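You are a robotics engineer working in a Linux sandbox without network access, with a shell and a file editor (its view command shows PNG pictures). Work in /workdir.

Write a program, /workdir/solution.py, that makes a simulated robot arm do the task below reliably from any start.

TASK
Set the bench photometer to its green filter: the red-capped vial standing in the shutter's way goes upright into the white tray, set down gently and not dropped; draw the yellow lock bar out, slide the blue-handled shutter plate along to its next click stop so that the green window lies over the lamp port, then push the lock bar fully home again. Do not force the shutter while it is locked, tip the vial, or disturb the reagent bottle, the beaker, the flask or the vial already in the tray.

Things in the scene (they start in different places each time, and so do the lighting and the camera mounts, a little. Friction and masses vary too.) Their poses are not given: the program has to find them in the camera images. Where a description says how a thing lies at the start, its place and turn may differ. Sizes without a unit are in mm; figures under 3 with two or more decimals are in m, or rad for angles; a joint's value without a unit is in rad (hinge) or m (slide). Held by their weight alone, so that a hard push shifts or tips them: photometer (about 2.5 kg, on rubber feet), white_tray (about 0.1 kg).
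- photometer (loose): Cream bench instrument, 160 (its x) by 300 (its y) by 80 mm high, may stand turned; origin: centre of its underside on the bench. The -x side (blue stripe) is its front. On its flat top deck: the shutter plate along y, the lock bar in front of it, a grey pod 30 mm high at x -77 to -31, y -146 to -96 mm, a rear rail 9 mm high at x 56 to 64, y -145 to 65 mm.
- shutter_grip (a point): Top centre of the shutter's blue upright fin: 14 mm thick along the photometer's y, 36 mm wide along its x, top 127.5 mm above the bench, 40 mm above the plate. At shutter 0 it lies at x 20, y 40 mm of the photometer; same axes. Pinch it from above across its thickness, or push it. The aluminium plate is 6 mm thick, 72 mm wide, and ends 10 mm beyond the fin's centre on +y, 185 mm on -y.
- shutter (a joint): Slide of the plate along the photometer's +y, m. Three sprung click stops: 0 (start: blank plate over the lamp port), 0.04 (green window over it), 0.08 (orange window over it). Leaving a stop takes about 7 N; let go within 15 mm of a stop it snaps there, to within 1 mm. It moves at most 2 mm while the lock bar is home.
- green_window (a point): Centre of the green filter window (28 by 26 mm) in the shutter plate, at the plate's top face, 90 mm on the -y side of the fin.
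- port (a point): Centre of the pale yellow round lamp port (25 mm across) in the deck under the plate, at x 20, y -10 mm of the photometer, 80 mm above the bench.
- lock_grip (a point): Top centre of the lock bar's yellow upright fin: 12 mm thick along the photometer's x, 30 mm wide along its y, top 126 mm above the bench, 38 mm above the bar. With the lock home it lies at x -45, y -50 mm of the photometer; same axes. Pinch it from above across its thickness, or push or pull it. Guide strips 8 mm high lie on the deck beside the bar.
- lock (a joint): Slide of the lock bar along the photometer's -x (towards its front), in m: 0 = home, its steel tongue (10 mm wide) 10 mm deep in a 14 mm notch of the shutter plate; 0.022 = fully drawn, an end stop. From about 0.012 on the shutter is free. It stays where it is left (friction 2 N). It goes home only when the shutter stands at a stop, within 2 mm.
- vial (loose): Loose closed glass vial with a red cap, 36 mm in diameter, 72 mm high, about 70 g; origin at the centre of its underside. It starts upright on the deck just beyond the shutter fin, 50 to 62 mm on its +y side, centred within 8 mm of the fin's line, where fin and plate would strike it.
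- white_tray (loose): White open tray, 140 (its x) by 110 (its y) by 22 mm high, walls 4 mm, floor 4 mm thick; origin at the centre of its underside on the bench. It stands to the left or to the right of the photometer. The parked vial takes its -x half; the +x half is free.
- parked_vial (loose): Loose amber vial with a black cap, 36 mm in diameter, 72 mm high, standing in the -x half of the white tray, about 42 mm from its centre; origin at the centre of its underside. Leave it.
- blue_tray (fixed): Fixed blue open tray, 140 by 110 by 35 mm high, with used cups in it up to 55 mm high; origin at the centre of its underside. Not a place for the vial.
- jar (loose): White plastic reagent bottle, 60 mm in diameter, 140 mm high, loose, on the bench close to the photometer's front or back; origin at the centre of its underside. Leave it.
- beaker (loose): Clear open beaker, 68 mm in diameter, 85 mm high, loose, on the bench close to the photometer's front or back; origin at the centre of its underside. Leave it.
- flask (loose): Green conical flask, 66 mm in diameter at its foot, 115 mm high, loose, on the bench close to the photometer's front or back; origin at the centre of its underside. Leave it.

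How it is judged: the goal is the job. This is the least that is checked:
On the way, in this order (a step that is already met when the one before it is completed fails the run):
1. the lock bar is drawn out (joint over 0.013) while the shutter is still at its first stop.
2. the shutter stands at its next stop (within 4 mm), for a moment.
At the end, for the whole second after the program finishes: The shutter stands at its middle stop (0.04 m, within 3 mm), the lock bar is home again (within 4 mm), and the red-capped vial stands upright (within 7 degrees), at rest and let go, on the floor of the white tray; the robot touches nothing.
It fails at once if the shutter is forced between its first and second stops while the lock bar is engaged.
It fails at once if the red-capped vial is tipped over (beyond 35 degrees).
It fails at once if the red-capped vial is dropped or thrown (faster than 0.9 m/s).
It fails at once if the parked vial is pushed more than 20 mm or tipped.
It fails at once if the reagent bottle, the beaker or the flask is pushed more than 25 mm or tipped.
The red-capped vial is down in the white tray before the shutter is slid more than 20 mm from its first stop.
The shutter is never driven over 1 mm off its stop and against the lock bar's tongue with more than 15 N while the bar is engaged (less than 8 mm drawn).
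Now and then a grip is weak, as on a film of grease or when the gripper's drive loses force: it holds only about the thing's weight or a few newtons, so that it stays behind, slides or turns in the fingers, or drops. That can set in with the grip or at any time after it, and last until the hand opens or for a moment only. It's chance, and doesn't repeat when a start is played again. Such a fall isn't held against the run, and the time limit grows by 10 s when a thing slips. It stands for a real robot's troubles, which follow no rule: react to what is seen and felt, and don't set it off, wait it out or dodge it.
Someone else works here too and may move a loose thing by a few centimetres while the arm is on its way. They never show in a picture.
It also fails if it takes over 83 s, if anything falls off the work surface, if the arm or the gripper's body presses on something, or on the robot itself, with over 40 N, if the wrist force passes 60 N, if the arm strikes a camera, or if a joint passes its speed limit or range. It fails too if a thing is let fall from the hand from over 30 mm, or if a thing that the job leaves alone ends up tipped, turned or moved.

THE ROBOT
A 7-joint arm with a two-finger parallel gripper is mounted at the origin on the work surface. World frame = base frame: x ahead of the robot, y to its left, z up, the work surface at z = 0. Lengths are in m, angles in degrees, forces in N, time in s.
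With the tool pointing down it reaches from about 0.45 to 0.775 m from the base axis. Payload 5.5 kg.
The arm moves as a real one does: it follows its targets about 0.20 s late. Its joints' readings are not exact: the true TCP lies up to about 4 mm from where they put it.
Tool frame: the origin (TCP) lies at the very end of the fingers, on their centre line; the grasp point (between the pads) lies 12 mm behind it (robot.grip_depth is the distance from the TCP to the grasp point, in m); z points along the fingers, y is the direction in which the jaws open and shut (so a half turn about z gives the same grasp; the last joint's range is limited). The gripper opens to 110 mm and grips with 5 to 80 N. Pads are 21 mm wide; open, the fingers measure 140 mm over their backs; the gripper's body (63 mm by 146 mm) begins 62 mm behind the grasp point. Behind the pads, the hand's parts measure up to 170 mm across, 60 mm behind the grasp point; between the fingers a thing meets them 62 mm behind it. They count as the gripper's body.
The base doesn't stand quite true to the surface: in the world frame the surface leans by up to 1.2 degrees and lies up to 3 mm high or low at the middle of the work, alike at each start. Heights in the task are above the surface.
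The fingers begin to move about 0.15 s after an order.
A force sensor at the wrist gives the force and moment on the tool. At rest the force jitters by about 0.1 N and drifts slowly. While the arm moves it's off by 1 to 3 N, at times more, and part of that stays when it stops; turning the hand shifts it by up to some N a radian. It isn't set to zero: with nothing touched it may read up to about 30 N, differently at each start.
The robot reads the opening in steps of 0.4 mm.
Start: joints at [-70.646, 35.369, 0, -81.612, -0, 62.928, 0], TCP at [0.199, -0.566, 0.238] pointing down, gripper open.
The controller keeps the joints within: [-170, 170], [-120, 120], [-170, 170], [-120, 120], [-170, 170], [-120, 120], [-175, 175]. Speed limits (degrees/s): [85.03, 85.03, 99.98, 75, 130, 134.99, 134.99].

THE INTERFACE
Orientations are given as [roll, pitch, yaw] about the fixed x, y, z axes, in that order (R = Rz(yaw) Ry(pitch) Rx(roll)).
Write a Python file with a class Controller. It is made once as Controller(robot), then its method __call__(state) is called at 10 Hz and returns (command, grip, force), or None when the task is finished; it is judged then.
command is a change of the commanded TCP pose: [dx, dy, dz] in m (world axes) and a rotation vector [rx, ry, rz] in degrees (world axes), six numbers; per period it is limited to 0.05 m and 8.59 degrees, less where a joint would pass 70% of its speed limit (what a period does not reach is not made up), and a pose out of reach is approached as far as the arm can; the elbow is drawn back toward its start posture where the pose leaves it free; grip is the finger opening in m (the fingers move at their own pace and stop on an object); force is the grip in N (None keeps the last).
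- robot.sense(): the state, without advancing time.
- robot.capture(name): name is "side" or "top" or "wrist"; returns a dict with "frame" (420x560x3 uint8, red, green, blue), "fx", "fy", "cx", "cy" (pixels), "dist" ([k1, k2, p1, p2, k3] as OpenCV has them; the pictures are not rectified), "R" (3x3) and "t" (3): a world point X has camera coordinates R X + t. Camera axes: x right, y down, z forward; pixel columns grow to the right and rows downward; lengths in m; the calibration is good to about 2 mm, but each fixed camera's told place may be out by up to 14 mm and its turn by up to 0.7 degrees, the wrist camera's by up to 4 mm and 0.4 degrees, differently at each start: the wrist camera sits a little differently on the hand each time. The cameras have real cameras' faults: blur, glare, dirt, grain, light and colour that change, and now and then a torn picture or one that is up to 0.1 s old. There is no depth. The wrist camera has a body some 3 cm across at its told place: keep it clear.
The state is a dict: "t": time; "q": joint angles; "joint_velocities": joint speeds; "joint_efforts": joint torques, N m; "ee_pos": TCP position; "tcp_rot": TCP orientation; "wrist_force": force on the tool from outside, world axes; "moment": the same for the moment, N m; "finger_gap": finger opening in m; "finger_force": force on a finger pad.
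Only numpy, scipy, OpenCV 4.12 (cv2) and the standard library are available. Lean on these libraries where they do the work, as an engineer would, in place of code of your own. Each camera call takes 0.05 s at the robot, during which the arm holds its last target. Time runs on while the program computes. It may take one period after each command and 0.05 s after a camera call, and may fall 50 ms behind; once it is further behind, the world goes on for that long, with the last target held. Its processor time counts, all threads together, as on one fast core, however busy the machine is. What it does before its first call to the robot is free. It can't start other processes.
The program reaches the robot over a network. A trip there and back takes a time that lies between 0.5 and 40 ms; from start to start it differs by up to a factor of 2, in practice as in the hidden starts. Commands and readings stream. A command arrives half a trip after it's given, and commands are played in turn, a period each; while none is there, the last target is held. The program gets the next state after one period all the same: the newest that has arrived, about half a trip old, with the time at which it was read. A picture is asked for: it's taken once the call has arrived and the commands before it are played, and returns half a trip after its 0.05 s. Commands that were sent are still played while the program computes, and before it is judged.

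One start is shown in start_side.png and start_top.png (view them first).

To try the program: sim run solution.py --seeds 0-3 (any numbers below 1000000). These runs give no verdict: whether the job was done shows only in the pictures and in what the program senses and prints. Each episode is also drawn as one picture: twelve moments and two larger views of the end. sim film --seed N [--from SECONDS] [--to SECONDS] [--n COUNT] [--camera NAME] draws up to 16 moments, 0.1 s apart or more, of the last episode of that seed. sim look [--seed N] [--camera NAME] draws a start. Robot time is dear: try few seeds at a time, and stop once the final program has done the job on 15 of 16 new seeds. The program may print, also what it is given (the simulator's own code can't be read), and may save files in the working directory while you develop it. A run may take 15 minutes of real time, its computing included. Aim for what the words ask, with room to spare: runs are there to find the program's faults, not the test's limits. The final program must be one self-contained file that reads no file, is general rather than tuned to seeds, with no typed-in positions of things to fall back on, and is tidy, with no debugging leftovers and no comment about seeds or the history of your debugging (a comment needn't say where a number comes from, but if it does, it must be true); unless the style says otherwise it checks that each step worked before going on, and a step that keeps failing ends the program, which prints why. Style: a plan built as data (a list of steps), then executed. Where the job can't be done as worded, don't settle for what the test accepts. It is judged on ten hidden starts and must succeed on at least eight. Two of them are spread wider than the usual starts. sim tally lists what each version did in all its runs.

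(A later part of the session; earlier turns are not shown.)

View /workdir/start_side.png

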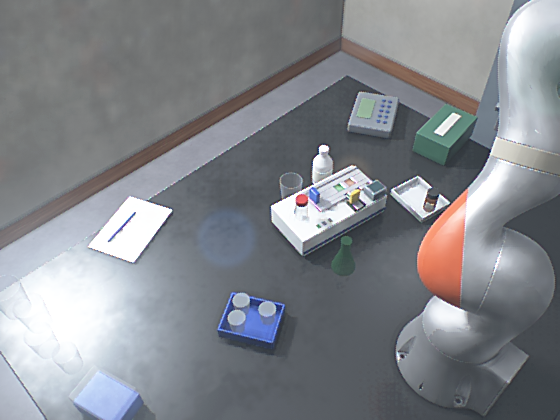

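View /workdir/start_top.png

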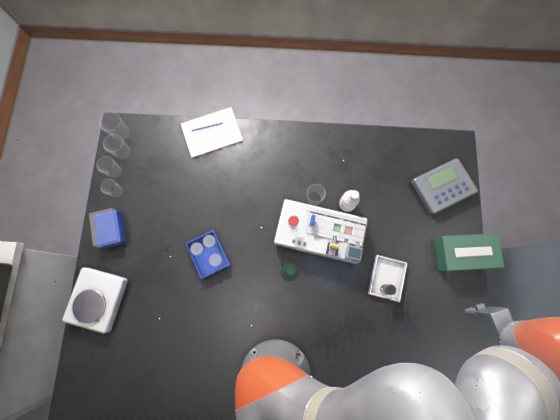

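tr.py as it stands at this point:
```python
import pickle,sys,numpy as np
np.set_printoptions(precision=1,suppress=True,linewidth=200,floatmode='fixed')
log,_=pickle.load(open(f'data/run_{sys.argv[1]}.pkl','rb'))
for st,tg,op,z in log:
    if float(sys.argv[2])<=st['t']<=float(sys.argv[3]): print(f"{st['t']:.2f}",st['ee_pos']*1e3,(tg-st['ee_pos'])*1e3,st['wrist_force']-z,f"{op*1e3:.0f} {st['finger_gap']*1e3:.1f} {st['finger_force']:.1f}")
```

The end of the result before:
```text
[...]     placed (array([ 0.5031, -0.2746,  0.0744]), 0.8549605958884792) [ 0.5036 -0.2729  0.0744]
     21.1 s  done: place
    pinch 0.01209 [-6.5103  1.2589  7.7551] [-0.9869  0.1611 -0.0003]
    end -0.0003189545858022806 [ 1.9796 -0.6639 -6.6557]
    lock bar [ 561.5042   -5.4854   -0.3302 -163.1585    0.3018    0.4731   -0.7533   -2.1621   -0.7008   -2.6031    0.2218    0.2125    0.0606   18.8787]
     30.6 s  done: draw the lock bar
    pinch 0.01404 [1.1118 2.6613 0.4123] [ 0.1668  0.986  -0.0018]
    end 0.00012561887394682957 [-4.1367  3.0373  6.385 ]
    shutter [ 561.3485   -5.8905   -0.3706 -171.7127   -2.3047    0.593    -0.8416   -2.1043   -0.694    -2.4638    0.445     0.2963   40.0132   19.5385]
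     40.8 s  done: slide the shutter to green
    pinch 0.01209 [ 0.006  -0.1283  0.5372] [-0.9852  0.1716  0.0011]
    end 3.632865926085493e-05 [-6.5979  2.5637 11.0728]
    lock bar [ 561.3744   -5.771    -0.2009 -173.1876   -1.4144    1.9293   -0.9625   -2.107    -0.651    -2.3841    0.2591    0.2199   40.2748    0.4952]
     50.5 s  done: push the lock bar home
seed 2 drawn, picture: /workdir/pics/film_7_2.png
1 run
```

```bash
cd /workdir; python3 tr.py 2 8 11; echo; python3 tr.py 2 16.5 19.5; echo; python3 tr.py 2 25.5 29.5; echo; python3 tr.py 2 35 39.5; echo;  python3 tr.py 2 45 49.5
```

View /workdir/pics/film_7_2.png

```text
8.05 [559.4  82.8 174.6] [ 0.6  5.2 -4.5] [0.0 0.0 0.0] 62 62.0 0.0
8.15 [559.8  85.9 172.8] [ 0.3  2.0 -6.8] [ 0.1 -1.0  0.2] 62 62.0 0.0
8.25 [559.9  87.1 171.6] [  0.1   0.8 -11.7] [-0.2 -0.9  0.5] 62 62.0 0.0
8.35 [560.0  87.6 169.5] [  0.0   0.3 -17.0] [-0.0 -1.0  0.8] 62 62.0 0.0
8.45 [560.1  87.8 165.7] [ -0.0   0.1 -21.3] [ 0.4 -1.5  0.5] 62 62.0 0.0
8.55 [560.1  87.9 160.2] [ -0.1   0.0 -23.9] [ 0.2 -1.0  0.3] 62 62.0 0.0
8.65 [560.1  87.9 153.5] [ -0.1  -0.0 -24.5] [ 0.1 -1.3  0.4] 62 62.0 0.0
8.75 [560.1  88.0 146.0] [ -0.1  -0.0 -23.1] [ 0.3 -1.1 -0.3] 62 62.0 0.0
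8.85 [560.1  88.0 138.3] [ -0.1  -0.0 -19.6] [-0.3 -1.1  0.3] 62 62.0 0.0
8.95 [560.1  88.0 131.2] [ -0.0  -0.0 -14.0] [-0.5 -1.1 -0.3] 62 62.0 0.0
9.05 [560.0  87.9 125.2] [ 0.0 -0.0 -8.0] [-0.0 -1.4 -0.1] 62 62.0 0.0
9.15 [560.0  87.9 121.0] [ 0.0  0.0 -3.9] [ 0.2 -1.6 -0.4] 62 62.0 0.0
9.25 [560.0  87.9 118.8] [ 0.1  0.0 -1.6] [ 0.1 -1.1 -0.2] 62 62.0 0.0
9.35 [560.0  88.0 117.8] [ 0.0 -0.0 -0.6] [ 0.1 -1.0  0.2] 0 62.0 0.0
9.45 [560.0  87.9 117.4] [ 0.0  0.0 -0.2] [-0.2 -1.0  0.1] 0 62.0 0.0
9.55 [560.0  87.9 117.3] [ 0.0  0.0 -0.1] [-0.2 -1.1  0.3] 0 60.4 0.0
9.65 [560.0  87.9 117.2] [ 0.0  0.0 -0.1] [ 0.4 -1.2  2.4] 0 35.5 24.9
9.75 [560.0  87.9 117.2] [-0.0 -0.0  2.3] [-0.6 -1.3  2.4] 0 35.5 24.9
9.93 [560.0  87.9 117.3] [0.0 0.0 7.4] [-0.4 -1.3  1.1] 0 35.5 24.9
10.03 [560.0  87.9 117.9] [ 0.1  0.0 11.9] [-0.2 -0.9 -0.7] 0 35.5 24.9
10.13 [560.0  87.9 120.3] [ 0.1  0.0 11.9] [-0.0 -1.4 -1.1] 0 35.5 24.9
10.23 [560.0  87.9 124.2] [0.1 0.0 8.0] [-0.4 -1.5 -0.6] 0 35.5 24.9
10.33 [560.0  87.9 128.0] [0.0 0.0 4.2] [ 0.0 -1.2 -0.5] 0 35.5 24.9
10.43 [560.1  87.9 130.4] [-0.0  0.0  1.8] [-0.1 -1.2 -0.3] 0 35.5 24.9
10.53 [560.0  87.9 131.4] [0.0 0.0 5.0] [-0.2 -1.1 -0.8] 0 35.5 24.9
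10.72 [560.0  87.9 132.1] [ 0.0  0.0 15.5] [ 0.1 -0.9 -1.3] 0 35.5 24.9
10.82 [559.9  87.9 133.5] [ 0.1 -0.0 29.3] [ 0.0 -1.4 -1.7] 0 35.5 24.9
10.92 [559.9  87.9 138.5] [ 0.1  0.0 40.9] [-0.2 -1.2 -1.5] 0 35.5 24.9

16.57 [ 503.4 -272.7   54.9] [ 0.0 -0.0 -3.2] [-0.1  0.1  0.5] 0 35.5 24.9
16.68 [ 503.4 -272.7   54.1] [ 0.0  0.0 -3.6] [-0.4  0.0  0.4] 0 35.5 24.9
16.77 [ 503.4 -272.7   53.0] [ 0.0  0.0 -3.7] [-0.3 -0.0  0.2] 0 35.5 24.9
16.88 [ 503.4 -272.7   51.9] [ 0.0  0.0 -3.8] [-0.3 -0.1  0.6] 0 35.5 24.9
16.98 [ 503.4 -272.7   50.8] [ 0.0  0.0 -3.8] [-0.0 -0.0  0.3] 0 35.5 24.9
17.07 [ 503.4 -272.7   49.6] [ 0.0 -0.0 -3.8] [0.1 0.1 0.4] 0 35.5 24.9
17.18 [ 503.4 -272.7   48.4] [ 0.0 -0.0 -3.8] [-0.4 -0.1  0.3] 0 35.5 24.9
17.27 [ 503.4 -272.7   47.2] [ 0.0 -0.0 -3.8] [-0.1  0.1  0.3] 0 35.5 24.9
17.38 [ 503.4 -272.7   46.0] [ 0.0  0.0 -3.8] [-0.3  0.5  0.5] 0 35.5 24.9
17.48 [ 503.4 -272.7   44.9] [ 0.0 -0.0 -3.8] [-0.1 -0.1  0.1] 0 35.5 24.9
17.57 [ 503.4 -272.7   43.7] [ 0.0 -0.0 -3.8] [0.0 0.2 0.3] 0 35.5 24.9
17.68 [ 503.4 -272.7   42.5] [ 0.0 -0.0 -3.8] [-0.2  0.1  0.3] 0 35.5 24.9
17.77 [ 503.4 -272.7   41.3] [ 0.0  0.0 -3.8] [-0.3 -0.1  0.3] 0 35.5 24.9
17.88 [ 503.4 -272.7   40.1] [0.0 0.0 0.0] [-0.8  0.1  3.3] 0 35.5 24.9
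17.98 [ 503.7 -273.0   39.6] [-0.3  0.3  0.5] [-4.8 -0.8 32.6] 0 35.5 25.0
18.07 [ 503.7 -273.0   39.7] [-0.3  0.3  0.4] [-3.8  0.8 22.5] 0 35.5 25.0
18.18 [ 503.6 -272.9   39.9] [-0.2  0.2  0.3] [ 0.6 -1.0  5.5] 62 35.5 25.0
18.27 [ 503.5 -272.8   40.0] [-0.1  0.1  0.1] [0.3 0.3 2.2] 62 35.5 25.0
18.38 [ 503.4 -272.7   40.0] [-0.0  0.0  0.1] [-0.2  0.3  1.3] 62 37.0 0.0
18.48 [ 503.4 -272.7   40.1] [0.0 0.0 0.0] [-0.2  0.3  1.2] 62 57.7 0.0
18.57 [ 503.4 -272.7   40.1] [0.0 0.0 0.0] [-0.2  0.3  1.3] 62 61.6 0.0
18.68 [ 503.4 -272.7   40.1] [0.0 0.0 4.8] [-0.2  0.1  1.4] 62 62.0 0.0
18.77 [ 503.4 -272.7   40.2] [ 0.0  0.0 16.6] [-0.1  0.4  0.9] 62 62.0 0.0
18.88 [ 503.3 -272.7   41.6] [ 0.1 -0.0 30.6] [-0.2  0.1 -0.2] 62 62.0 0.0
18.98 [ 503.3 -272.7   47.0] [ 0.1 -0.1 40.7] [-0.0  0.5 -0.6] 62 62.0 0.0
19.07 [ 503.4 -272.7   57.0] [ 0.0  0.0 42.6] [-0.7 -0.2 -0.3] 62 62.0 0.0
19.18 [ 503.5 -272.8   70.1] [-0.1  0.1 34.2] [-0.4  0.3  0.9] 62 62.0 0.0
19.27 [ 503.6 -272.8   83.5] [-0.2  0.1 26.1] [ 0.1 -0.5  1.8] 62 62.0 0.0
19.38 [ 503.7 -272.8   94.1] [-0.2  0.1 28.6] [-0.2  0.5  1.3] 62 62.0 0.0
19.48 [ 503.5 -272.8  101.7] [-0.1  0.1 38.0] [-0.4  0.1  0.8] 62 62.0 0.0

25.58 [509.3 -47.2 149.1] [-0.2 -0.5 -8.3] [0.6 0.3 0.6] 42 42.1 0.0
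25.68 [509.2 -47.5 147.6] [ -0.1  -0.2 -13.9] [0.5 0.4 0.9] 42 42.1 0.0
25.78 [509.2 -47.6 145.1] [ -0.1  -0.1 -19.4] [0.7 0.6 1.1] 42 42.1 0.0
25.88 [509.2 -47.6 140.6] [ -0.1  -0.0 -23.0] [1.0 0.3 0.9] 42 42.1 0.0
25.98 [509.2 -47.6 134.4] [ -0.1  -0.0 -23.8] [0.6 0.2 0.6] 42 42.1 0.0
26.08 [509.2 -47.6 127.1] [ -0.1  -0.0 -21.5] [0.3 0.1 1.1] 42 42.1 0.0
26.18 [509.2 -47.6 119.7] [ -0.1  -0.0 -16.0] [ 0.3  0.2 -0.0] 42 42.1 0.0
26.28 [509.1 -47.6 113.0] [-0.0 -0.0 -9.3] [ 0.1  0.4 -0.5] 42 42.1 0.0
26.38 [509.0 -47.6 108.2] [ 0.0 -0.0 -4.5] [ 0.4  0.2 -0.2] 42 42.1 0.0
26.48 [509.0 -47.6 105.6] [ 0.0 -0.0 -1.9] [0.7 0.3 0.2] 42 42.1 0.0
26.58 [509.0 -47.6 104.5] [ 0.0 -0.0 -0.8] [0.0 0.0 0.0] 0 42.1 0.0
26.68 [509.1 -47.6 104.0] [ 0.0 -0.0 -0.3] [-0.0  0.1  0.4] 0 42.1 0.0
26.78 [509.1 -47.6 103.8] [ 0.0 -0.0 -0.1] [0.0 0.0 0.4] 0 40.6 0.0
26.88 [509.0 -47.6 103.7] [ 0.1 -0.0 -0.0] [-16.7   2.3  14.2] 0 12.1 15.8
26.98 [508.7 -47.6 103.7] [-0.2  0.1 -0.0] [-6.5  1.3  7.8] 0 12.1 15.0
27.08 [508.7 -47.6 103.7] [-1.6  0.3 -0.1] [-6.4  1.2  7.8] 0 12.1 15.0
27.18 [508.6 -47.6 103.8] [-3.6  0.6 -0.1] [-4.5  0.9  6.5] 0 12.1 15.0
27.28 [508.4 -47.5 103.8] [-5.9  0.9 -0.1] [ 2.0 -0.2  1.2] 0 12.1 15.0
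27.38 [507.3 -47.4 103.8] [-7.6  1.2 -0.1] [ 2.1 -0.1 -0.3] 0 12.1 15.0
27.48 [505.3 -47.1 103.7] [-8.4  1.4 -0.1] [ 2.4 -0.6 -1.9] 0 12.1 15.0
27.58 [503.0 -46.7 103.7] [-8.6  1.4 -0.0] [ 2.3 -0.6 -3.1] 0 12.1 15.0
27.68 [500.4 -46.3 103.7] [-8.1  1.3  0.0] [ 2.6 -0.3 -4.0] 0 12.1 15.0
27.78 [497.8 -45.8 103.7] [-6.9  1.1  0.0] [ 2.4 -0.7 -4.9] 0 12.1 15.0
27.88 [495.3 -45.4 103.6] [-4.9  0.8  0.0] [ 2.0 -0.7 -5.8] 0 12.1 15.0
27.98 [493.2 -45.1 103.6] [-2.9  0.5  0.1] [ 2.4 -0.4 -6.8] 0 12.1 15.0
28.08 [491.8 -44.9 103.6] [-1.4  0.3  0.1] [ 2.1 -0.4 -6.3] 0 12.1 15.0
28.18 [491.0 -44.7 103.6] [-0.6  0.1  0.1] [ 2.1 -0.6 -6.5] 0 12.1 15.0
28.28 [490.7 -44.7 103.6] [-0.3  0.1  0.1] [ 2.0 -0.7 -6.7] 42 12.1 15.0
28.38 [490.5 -44.7 103.6] [-0.2  0.1  0.1] [ 2.3 -0.5 -6.8] 42 12.1 15.0
28.48 [490.4 -44.6 103.6] [-0.1  0.0  0.1] [-0.5  0.7  0.4] 42 13.6 0.0
28.58 [490.4 -44.6 103.7] [0.0 0.0 0.0] [0.4 0.2 0.2] 42 36.7 0.0
28.68 [490.4 -44.6 103.7] [-0.0  0.0 -0.0] [0.3 0.2 0.2] 42 41.3 0.0
28.78 [490.4 -44.6 103.7] [-0.0  0.0  5.3] [0.4 0.3 0.2] 110 41.7 0.0
28.88 [490.3 -44.6 103.7] [ 0.0  0.0 18.4] [ 0.1  0.4 -0.3] 110 42.1 0.0
28.98 [490.3 -44.6 105.4] [ 0.1  0.0 33.9] [ 0.4  0.5 -0.8] 110 43.7 0.0
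29.08 [490.3 -44.6 111.4] [ 0.1 -0.0 45.1] [ 0.4 -0.1 -1.5] 110 74.5 0.0
29.18 [490.4 -44.6 122.5] [-0.0  0.0 47.3] [-0.1  0.3 -0.1] 110 104.5 0.0
29.28 [490.6 -44.7 137.0] [-0.2  0.1 38.0] [-0.0  0.5 -0.1] 110 109.2 0.0
29.38 [490.7 -44.7 151.8] [ 1.1  1.3 26.4] [ 0.6 -0.1  1.0] 110 110.0 0.0
29.48 [490.7 -44.7 163.5] [ 5.1  4.5 23.1] [0.6 0.0 1.2] 110 110.0 0.0

35.09 [588.0  30.5 128.3] [ -0.1   0.0 -21.5] [-0.3 -0.5  0.7] 42 42.1 0.0
35.19 [588.0  30.5 120.9] [ -0.1   0.0 -16.0] [-0.3 -0.2  0.7] 42 42.1 0.0
35.29 [587.9  30.5 114.3] [-0.0  0.0 -9.3] [-0.6 -0.5  0.3] 42 42.1 0.0
35.39 [587.9  30.5 109.4] [ 0.0  0.0 -4.5] [-0.9  0.0  0.4] 42 42.1 0.0
35.49 [587.9  30.5 106.8] [ 0.0  0.0 -1.9] [-0.2 -0.3  0.4] 42 42.1 0.0
35.59 [587.9  30.5 105.7] [ 0.0 -0.0 -0.7] [0.0 0.0 0.0] 0 42.1 0.0
35.69 [587.9  30.5 105.2] [ 0.0  0.0 -0.3] [ 0.4  0.0 -0.1] 0 42.1 0.0
35.79 [587.9  30.5 105.1] [ 0.0 -0.0 -0.1] [0.4 0.1 0.1] 0 40.6 0.0
35.89 [587.9  30.6 105.0] [-0.0 -0.1 -0.1] [ 1.5  3.1 -0.1] 0 14.0 15.0
35.99 [588.0  30.8 105.0] [-0.0  0.0 -0.1] [1.1 2.7 0.4] 0 14.0 15.0
36.09 [588.0  30.8 105.0] [ 0.1  0.9 -0.1] [0.8 2.7 0.7] 0 14.0 15.0
36.19 [588.0  30.8 105.0] [ 0.3  2.1 -0.1] [0.7 1.4 0.9] 0 14.0 15.0
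36.29 [588.0  31.0 105.0] [ 0.6  3.6 -0.1] [-0.0 -0.7  1.0] 0 14.0 15.0
36.39 [588.1  31.6 105.0] [ 0.9  5.1 -0.0] [-0.8 -3.4  1.1] 0 14.0 15.0
36.49 [588.2  32.5 104.9] [ 1.1  6.5 -0.0] [-2.1 -7.2  1.8] 0 14.0 15.0
36.59 [588.5  33.9 104.9] [ 1.3  7.7 -0.0] [-2.0 -8.0  2.3] 0 14.0 15.0
36.69 [588.8  35.8 104.9] [ 1.5  8.6 -0.0] [-2.8 -8.1  3.0] 0 14.0 15.0
36.79 [589.1  38.0 104.9] [ 1.6  9.2 -0.0] [-2.5 -8.0  3.0] 0 14.0 15.0
36.89 [589.5  40.5 104.9] [ 1.7  9.7 -0.0] [-3.2 -8.8  3.5] 0 14.0 15.0
36.99 [590.0  43.2 104.9] [ 1.8 10.0 -0.0] [-3.4 -8.4  4.0] 0 14.0 15.0
37.09 [590.4  46.0 104.9] [ 1.8 10.1 -0.1] [-3.4 -8.1  4.6] 0 14.0 15.0
37.19 [590.9  49.1 104.9] [ 1.7  9.7 -0.1] [-3.6 -5.6  4.8] 0 14.0 15.0
37.29 [591.5  52.3 105.0] [ 1.6  9.1 -0.1] [-3.1 -0.7  5.4] 0 14.0 15.0
37.39 [592.0  55.5 105.0] [ 1.5  8.2 -0.1] [-2.9  4.4  5.0] 0 14.0 15.0
37.49 [592.4  58.4 105.0] [ 1.4  7.4 -0.1] [-2.9  3.6  5.2] 0 14.0 15.0
37.59 [592.9  61.0 105.0] [ 1.3  6.5 -0.1] [-3.1  3.5  5.8] 0 14.0 15.0
37.69 [593.3  63.4 105.0] [ 1.1  5.4 -0.1] [-3.7  3.8  5.9] 0 14.0 15.0
37.79 [593.6  65.5 105.0] [ 0.9  4.1 -0.1] [-3.4  4.2  6.3] 0 14.0 15.0
37.89 [593.9  67.2 105.0] [ 0.7  2.7 -0.1] [-3.9  4.0  6.6] 0 14.0 15.0
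37.99 [594.1  68.6 105.0] [ 0.4  1.3 -0.1] [-4.0  4.3  6.6] 0 14.0 15.0
38.09 [594.3  69.5 105.0] [ 0.3  0.4 -0.1] [-4.0  4.5  6.5] 0 14.0 15.0
38.19 [594.3  69.9 105.0] [ 0.2 -0.0 -0.1] [-4.0  3.9  6.4] 0 14.0 15.0
38.29 [594.4  70.0 105.0] [ 0.2 -0.2 -0.1] [-4.1  3.0  6.4] 42 14.0 15.0
38.39 [594.4  70.1 105.0] [ 0.2 -0.2 -0.1] [-4.1  2.9  6.5] 42 14.0 15.0
38.49 [594.4  70.1 105.0] [ 0.1 -0.2 -0.1] [ 0.8 -0.2 -0.2] 42 15.6 0.0
38.59 [594.6  69.9 104.9] [ 0.0  0.0 -0.0] [ 0.3 -0.1  0.1] 42 37.0 0.0
38.69 [594.6  69.9 104.9] [-0.0  0.0 -0.0] [ 0.1 -0.2  0.0] 42 41.3 0.0
38.79 [594.6  69.9 104.9] [-0.0  0.0 -0.0] [ 0.0 -0.2  0.0] 42 42.1 0.0
38.89 [594.6  69.9 104.9] [-0.0  0.0  5.2] [ 0.3 -0.0 -0.2] 110 42.1 0.0
38.99 [594.5  69.9 104.9] [ 0.0 -0.0 18.1] [ 0.1 -0.2 -0.5] 110 42.1 0.0
39.09 [594.5  69.9 106.5] [ 0.1 -0.0 33.4] [ 0.3 -0.1 -1.6] 110 43.7 0.0
39.19 [594.5  69.9 112.4] [ 0.1  0.0 44.4] [ 0.1  0.2 -1.4] 110 74.5 0.0
39.29 [594.6  69.9 123.3] [-0.0 -0.0 46.5] [ 0.3 -0.1 -1.2] 110 104.5 0.0
39.39 [594.7  69.9 137.6] [-0.2 -0.0 37.4] [-0.2  0.4  0.3] 110 109.2 0.0
39.49 [594.9  69.9 152.2] [-2.5 -2.7 25.3] [0.3 0.1 1.3] 110 110.0 0.0

45.09 [489.9 -43.8 134.6] [ -0.1  -0.0 -23.8] [ 0.2 -0.2  0.8] 42 42.1 0.0
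45.19 [489.9 -43.8 127.3] [ -0.1  -0.0 -21.5] [-0.3 -0.4  0.6] 42 42.1 0.0
45.29 [489.8 -43.8 119.8] [ -0.1  -0.0 -16.0] [0.1 0.7 0.2] 42 42.1 0.0
45.39 [489.8 -43.8 113.2] [-0.0 -0.0 -9.3] [-0.1  0.1 -0.0] 42 42.1 0.0
45.49 [489.8 -43.8 108.4] [ 0.0 -0.0 -4.6] [-0.1 -0.2 -0.4] 42 42.1 0.0
45.59 [489.7 -43.8 105.8] [ 0.0 -0.0 -1.9] [ 0.1 -0.4 -0.1] 42 42.1 0.0
45.69 [489.7 -43.8 104.6] [ 0.0 -0.0 -0.8] [0.0 0.0 0.0] 0 42.1 0.0
45.79 [489.7 -43.8 104.2] [ 0.0 -0.0 -0.3] [0.0 0.2 0.0] 0 42.1 0.0
45.89 [489.8 -43.8 104.0] [ 0.0 -0.0 -0.1] [ 0.1  0.1 -0.2] 0 40.6 0.0
45.99 [489.8 -43.8 103.9] [-0.0 -0.0 -0.1] [ 0.6 -0.3  0.4] 0 12.1 17.2
46.09 [489.8 -43.8 103.9] [ 0.5 -0.1 -0.1] [ 0.0 -0.1  0.5] 0 12.1 14.9
46.19 [489.8 -43.9 103.9] [ 2.1 -0.4 -0.1] [-0.2 -0.0  0.9] 0 12.1 14.9
46.29 [489.9 -43.9 103.9] [ 4.3 -0.7 -0.0] [-2.2  0.3  2.6] 0 12.1 14.9
46.39 [490.6 -44.0 103.9] [ 6.2 -1.1 -0.0] [-2.3  0.4  3.3] 0 12.1 14.9
46.49 [492.0 -44.2 103.9] [ 7.3 -1.3 -0.1] [-2.3  0.7  4.1] 0 12.1 14.9
46.59 [494.0 -44.5 103.9] [ 7.6 -1.3 -0.1] [-2.4  0.6  4.3] 0 12.1 14.9
46.69 [496.3 -44.9 104.0] [ 6.8 -1.2 -0.1] [-2.2  1.3  5.6] 0 12.1 14.9
46.79 [498.7 -45.3 104.0] [ 5.0 -0.9 -0.1] [-2.2  1.2  6.8] 0 12.1 14.9
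46.89 [500.8 -45.7 104.0] [ 3.5 -0.7 -0.2] [-1.8  1.6  7.7] 0 12.1 14.9
46.99 [502.4 -45.9 104.0] [ 2.5 -0.5 -0.2] [-1.7  1.7  8.0] 0 12.1 15.0
47.09 [503.4 -46.1 104.0] [ 2.1 -0.5 -0.2] [-1.9  1.9  8.3] 0 12.1 15.0
47.19 [504.2 -46.2 104.1] [ 1.9 -0.5 -0.2] [-2.0  1.9  8.4] 0 12.1 15.0
47.29 [504.8 -46.3 104.1] [ 1.8 -0.4 -0.2] [-1.9  2.1  8.7] 0 12.1 15.0
47.39 [505.5 -46.4 104.1] [ 1.8 -0.5 -0.2] [-1.9  2.1  9.1] 0 12.1 15.0
47.49 [506.1 -46.5 104.1] [ 1.8 -0.5 -0.2] [-2.1  2.1  9.4] 0 12.1 15.0
47.59 [506.7 -46.6 104.1] [ 1.8 -0.5 -0.2] [-2.1  2.0  9.6] 0 12.1 15.0
47.69 [507.3 -46.7 104.1] [ 1.8 -0.4 -0.2] [-1.8  2.5  9.8] 0 12.1 15.0
47.79 [507.9 -46.8 104.1] [ 1.8 -0.5 -0.2] [-2.1  2.4 10.0] 0 12.1 15.0
47.89 [508.5 -46.9 104.1] [ 1.8 -0.5 -0.2] [-2.7  3.1 10.8] 0 12.1 15.0
47.99 [508.7 -47.0 104.1] [0.0 0.0 0.0] [-8.5  3.9 15.8] 0 12.1 14.9
48.09 [508.9 -47.0 104.0] [-0.2  0.0  0.0] [-13.2   4.9  20.2] 0 12.1 14.9
48.19 [508.9 -47.0 104.1] [-0.2  0.0 -0.0] [-10.4   3.6  16.2] 0 12.1 14.9
48.29 [508.7 -46.9 104.1] [-0.0 -0.0 -0.1] [-6.6  2.6 11.1] 42 12.1 14.9
48.39 [508.6 -46.9 104.1] [ 0.1 -0.1 -0.1] [-5.0  1.9  8.5] 42 12.1 14.9
48.49 [508.6 -46.9 104.1] [ 0.1 -0.1 -0.1] [ 0.2  0.2 -0.5] 42 13.6 0.0
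48.59 [508.7 -47.0 104.1] [-0.0  0.0 -0.0] [ 0.1  0.2 -0.3] 42 36.7 0.0
48.69 [508.7 -47.0 104.1] [-0.0  0.0 -0.0] [0.1 0.4 0.0] 42 41.3 0.0
48.79 [508.7 -47.0 104.1] [-0.0  0.0  5.2] [0.0 0.2 0.0] 110 41.7 0.0
48.89 [508.6 -47.0 104.1] [ 0.0  0.0 18.3] [ 0.0  0.2 -0.4] 110 42.1 0.0
48.99 [508.6 -46.9 105.8] [ 0.1 -0.0 33.8] [-0.2  0.5 -1.3] 110 43.7 0.0
49.09 [508.6 -46.9 111.7] [ 0.1 -0.0 44.9] [-0.5  0.4 -1.0] 110 74.5 0.0
49.19 [508.7 -47.0 122.7] [-0.0  0.0 47.0] [-0.2  0.6 -0.7] 110 104.5 0.0
49.29 [508.9 -47.0 137.2] [-0.2  0.0 37.8] [ 0.4  0.5 -0.3] 110 109.2 0.0
49.39 [509.0 -47.0 152.0] [ 0.6  1.8 27.2] [0.0 0.2 1.0] 110 110.0 0.0
49.49 [509.0 -47.0 163.6] [ 3.0  6.4 26.2] [ 0.2 -0.3  0.4] 110 110.0 0.0
```

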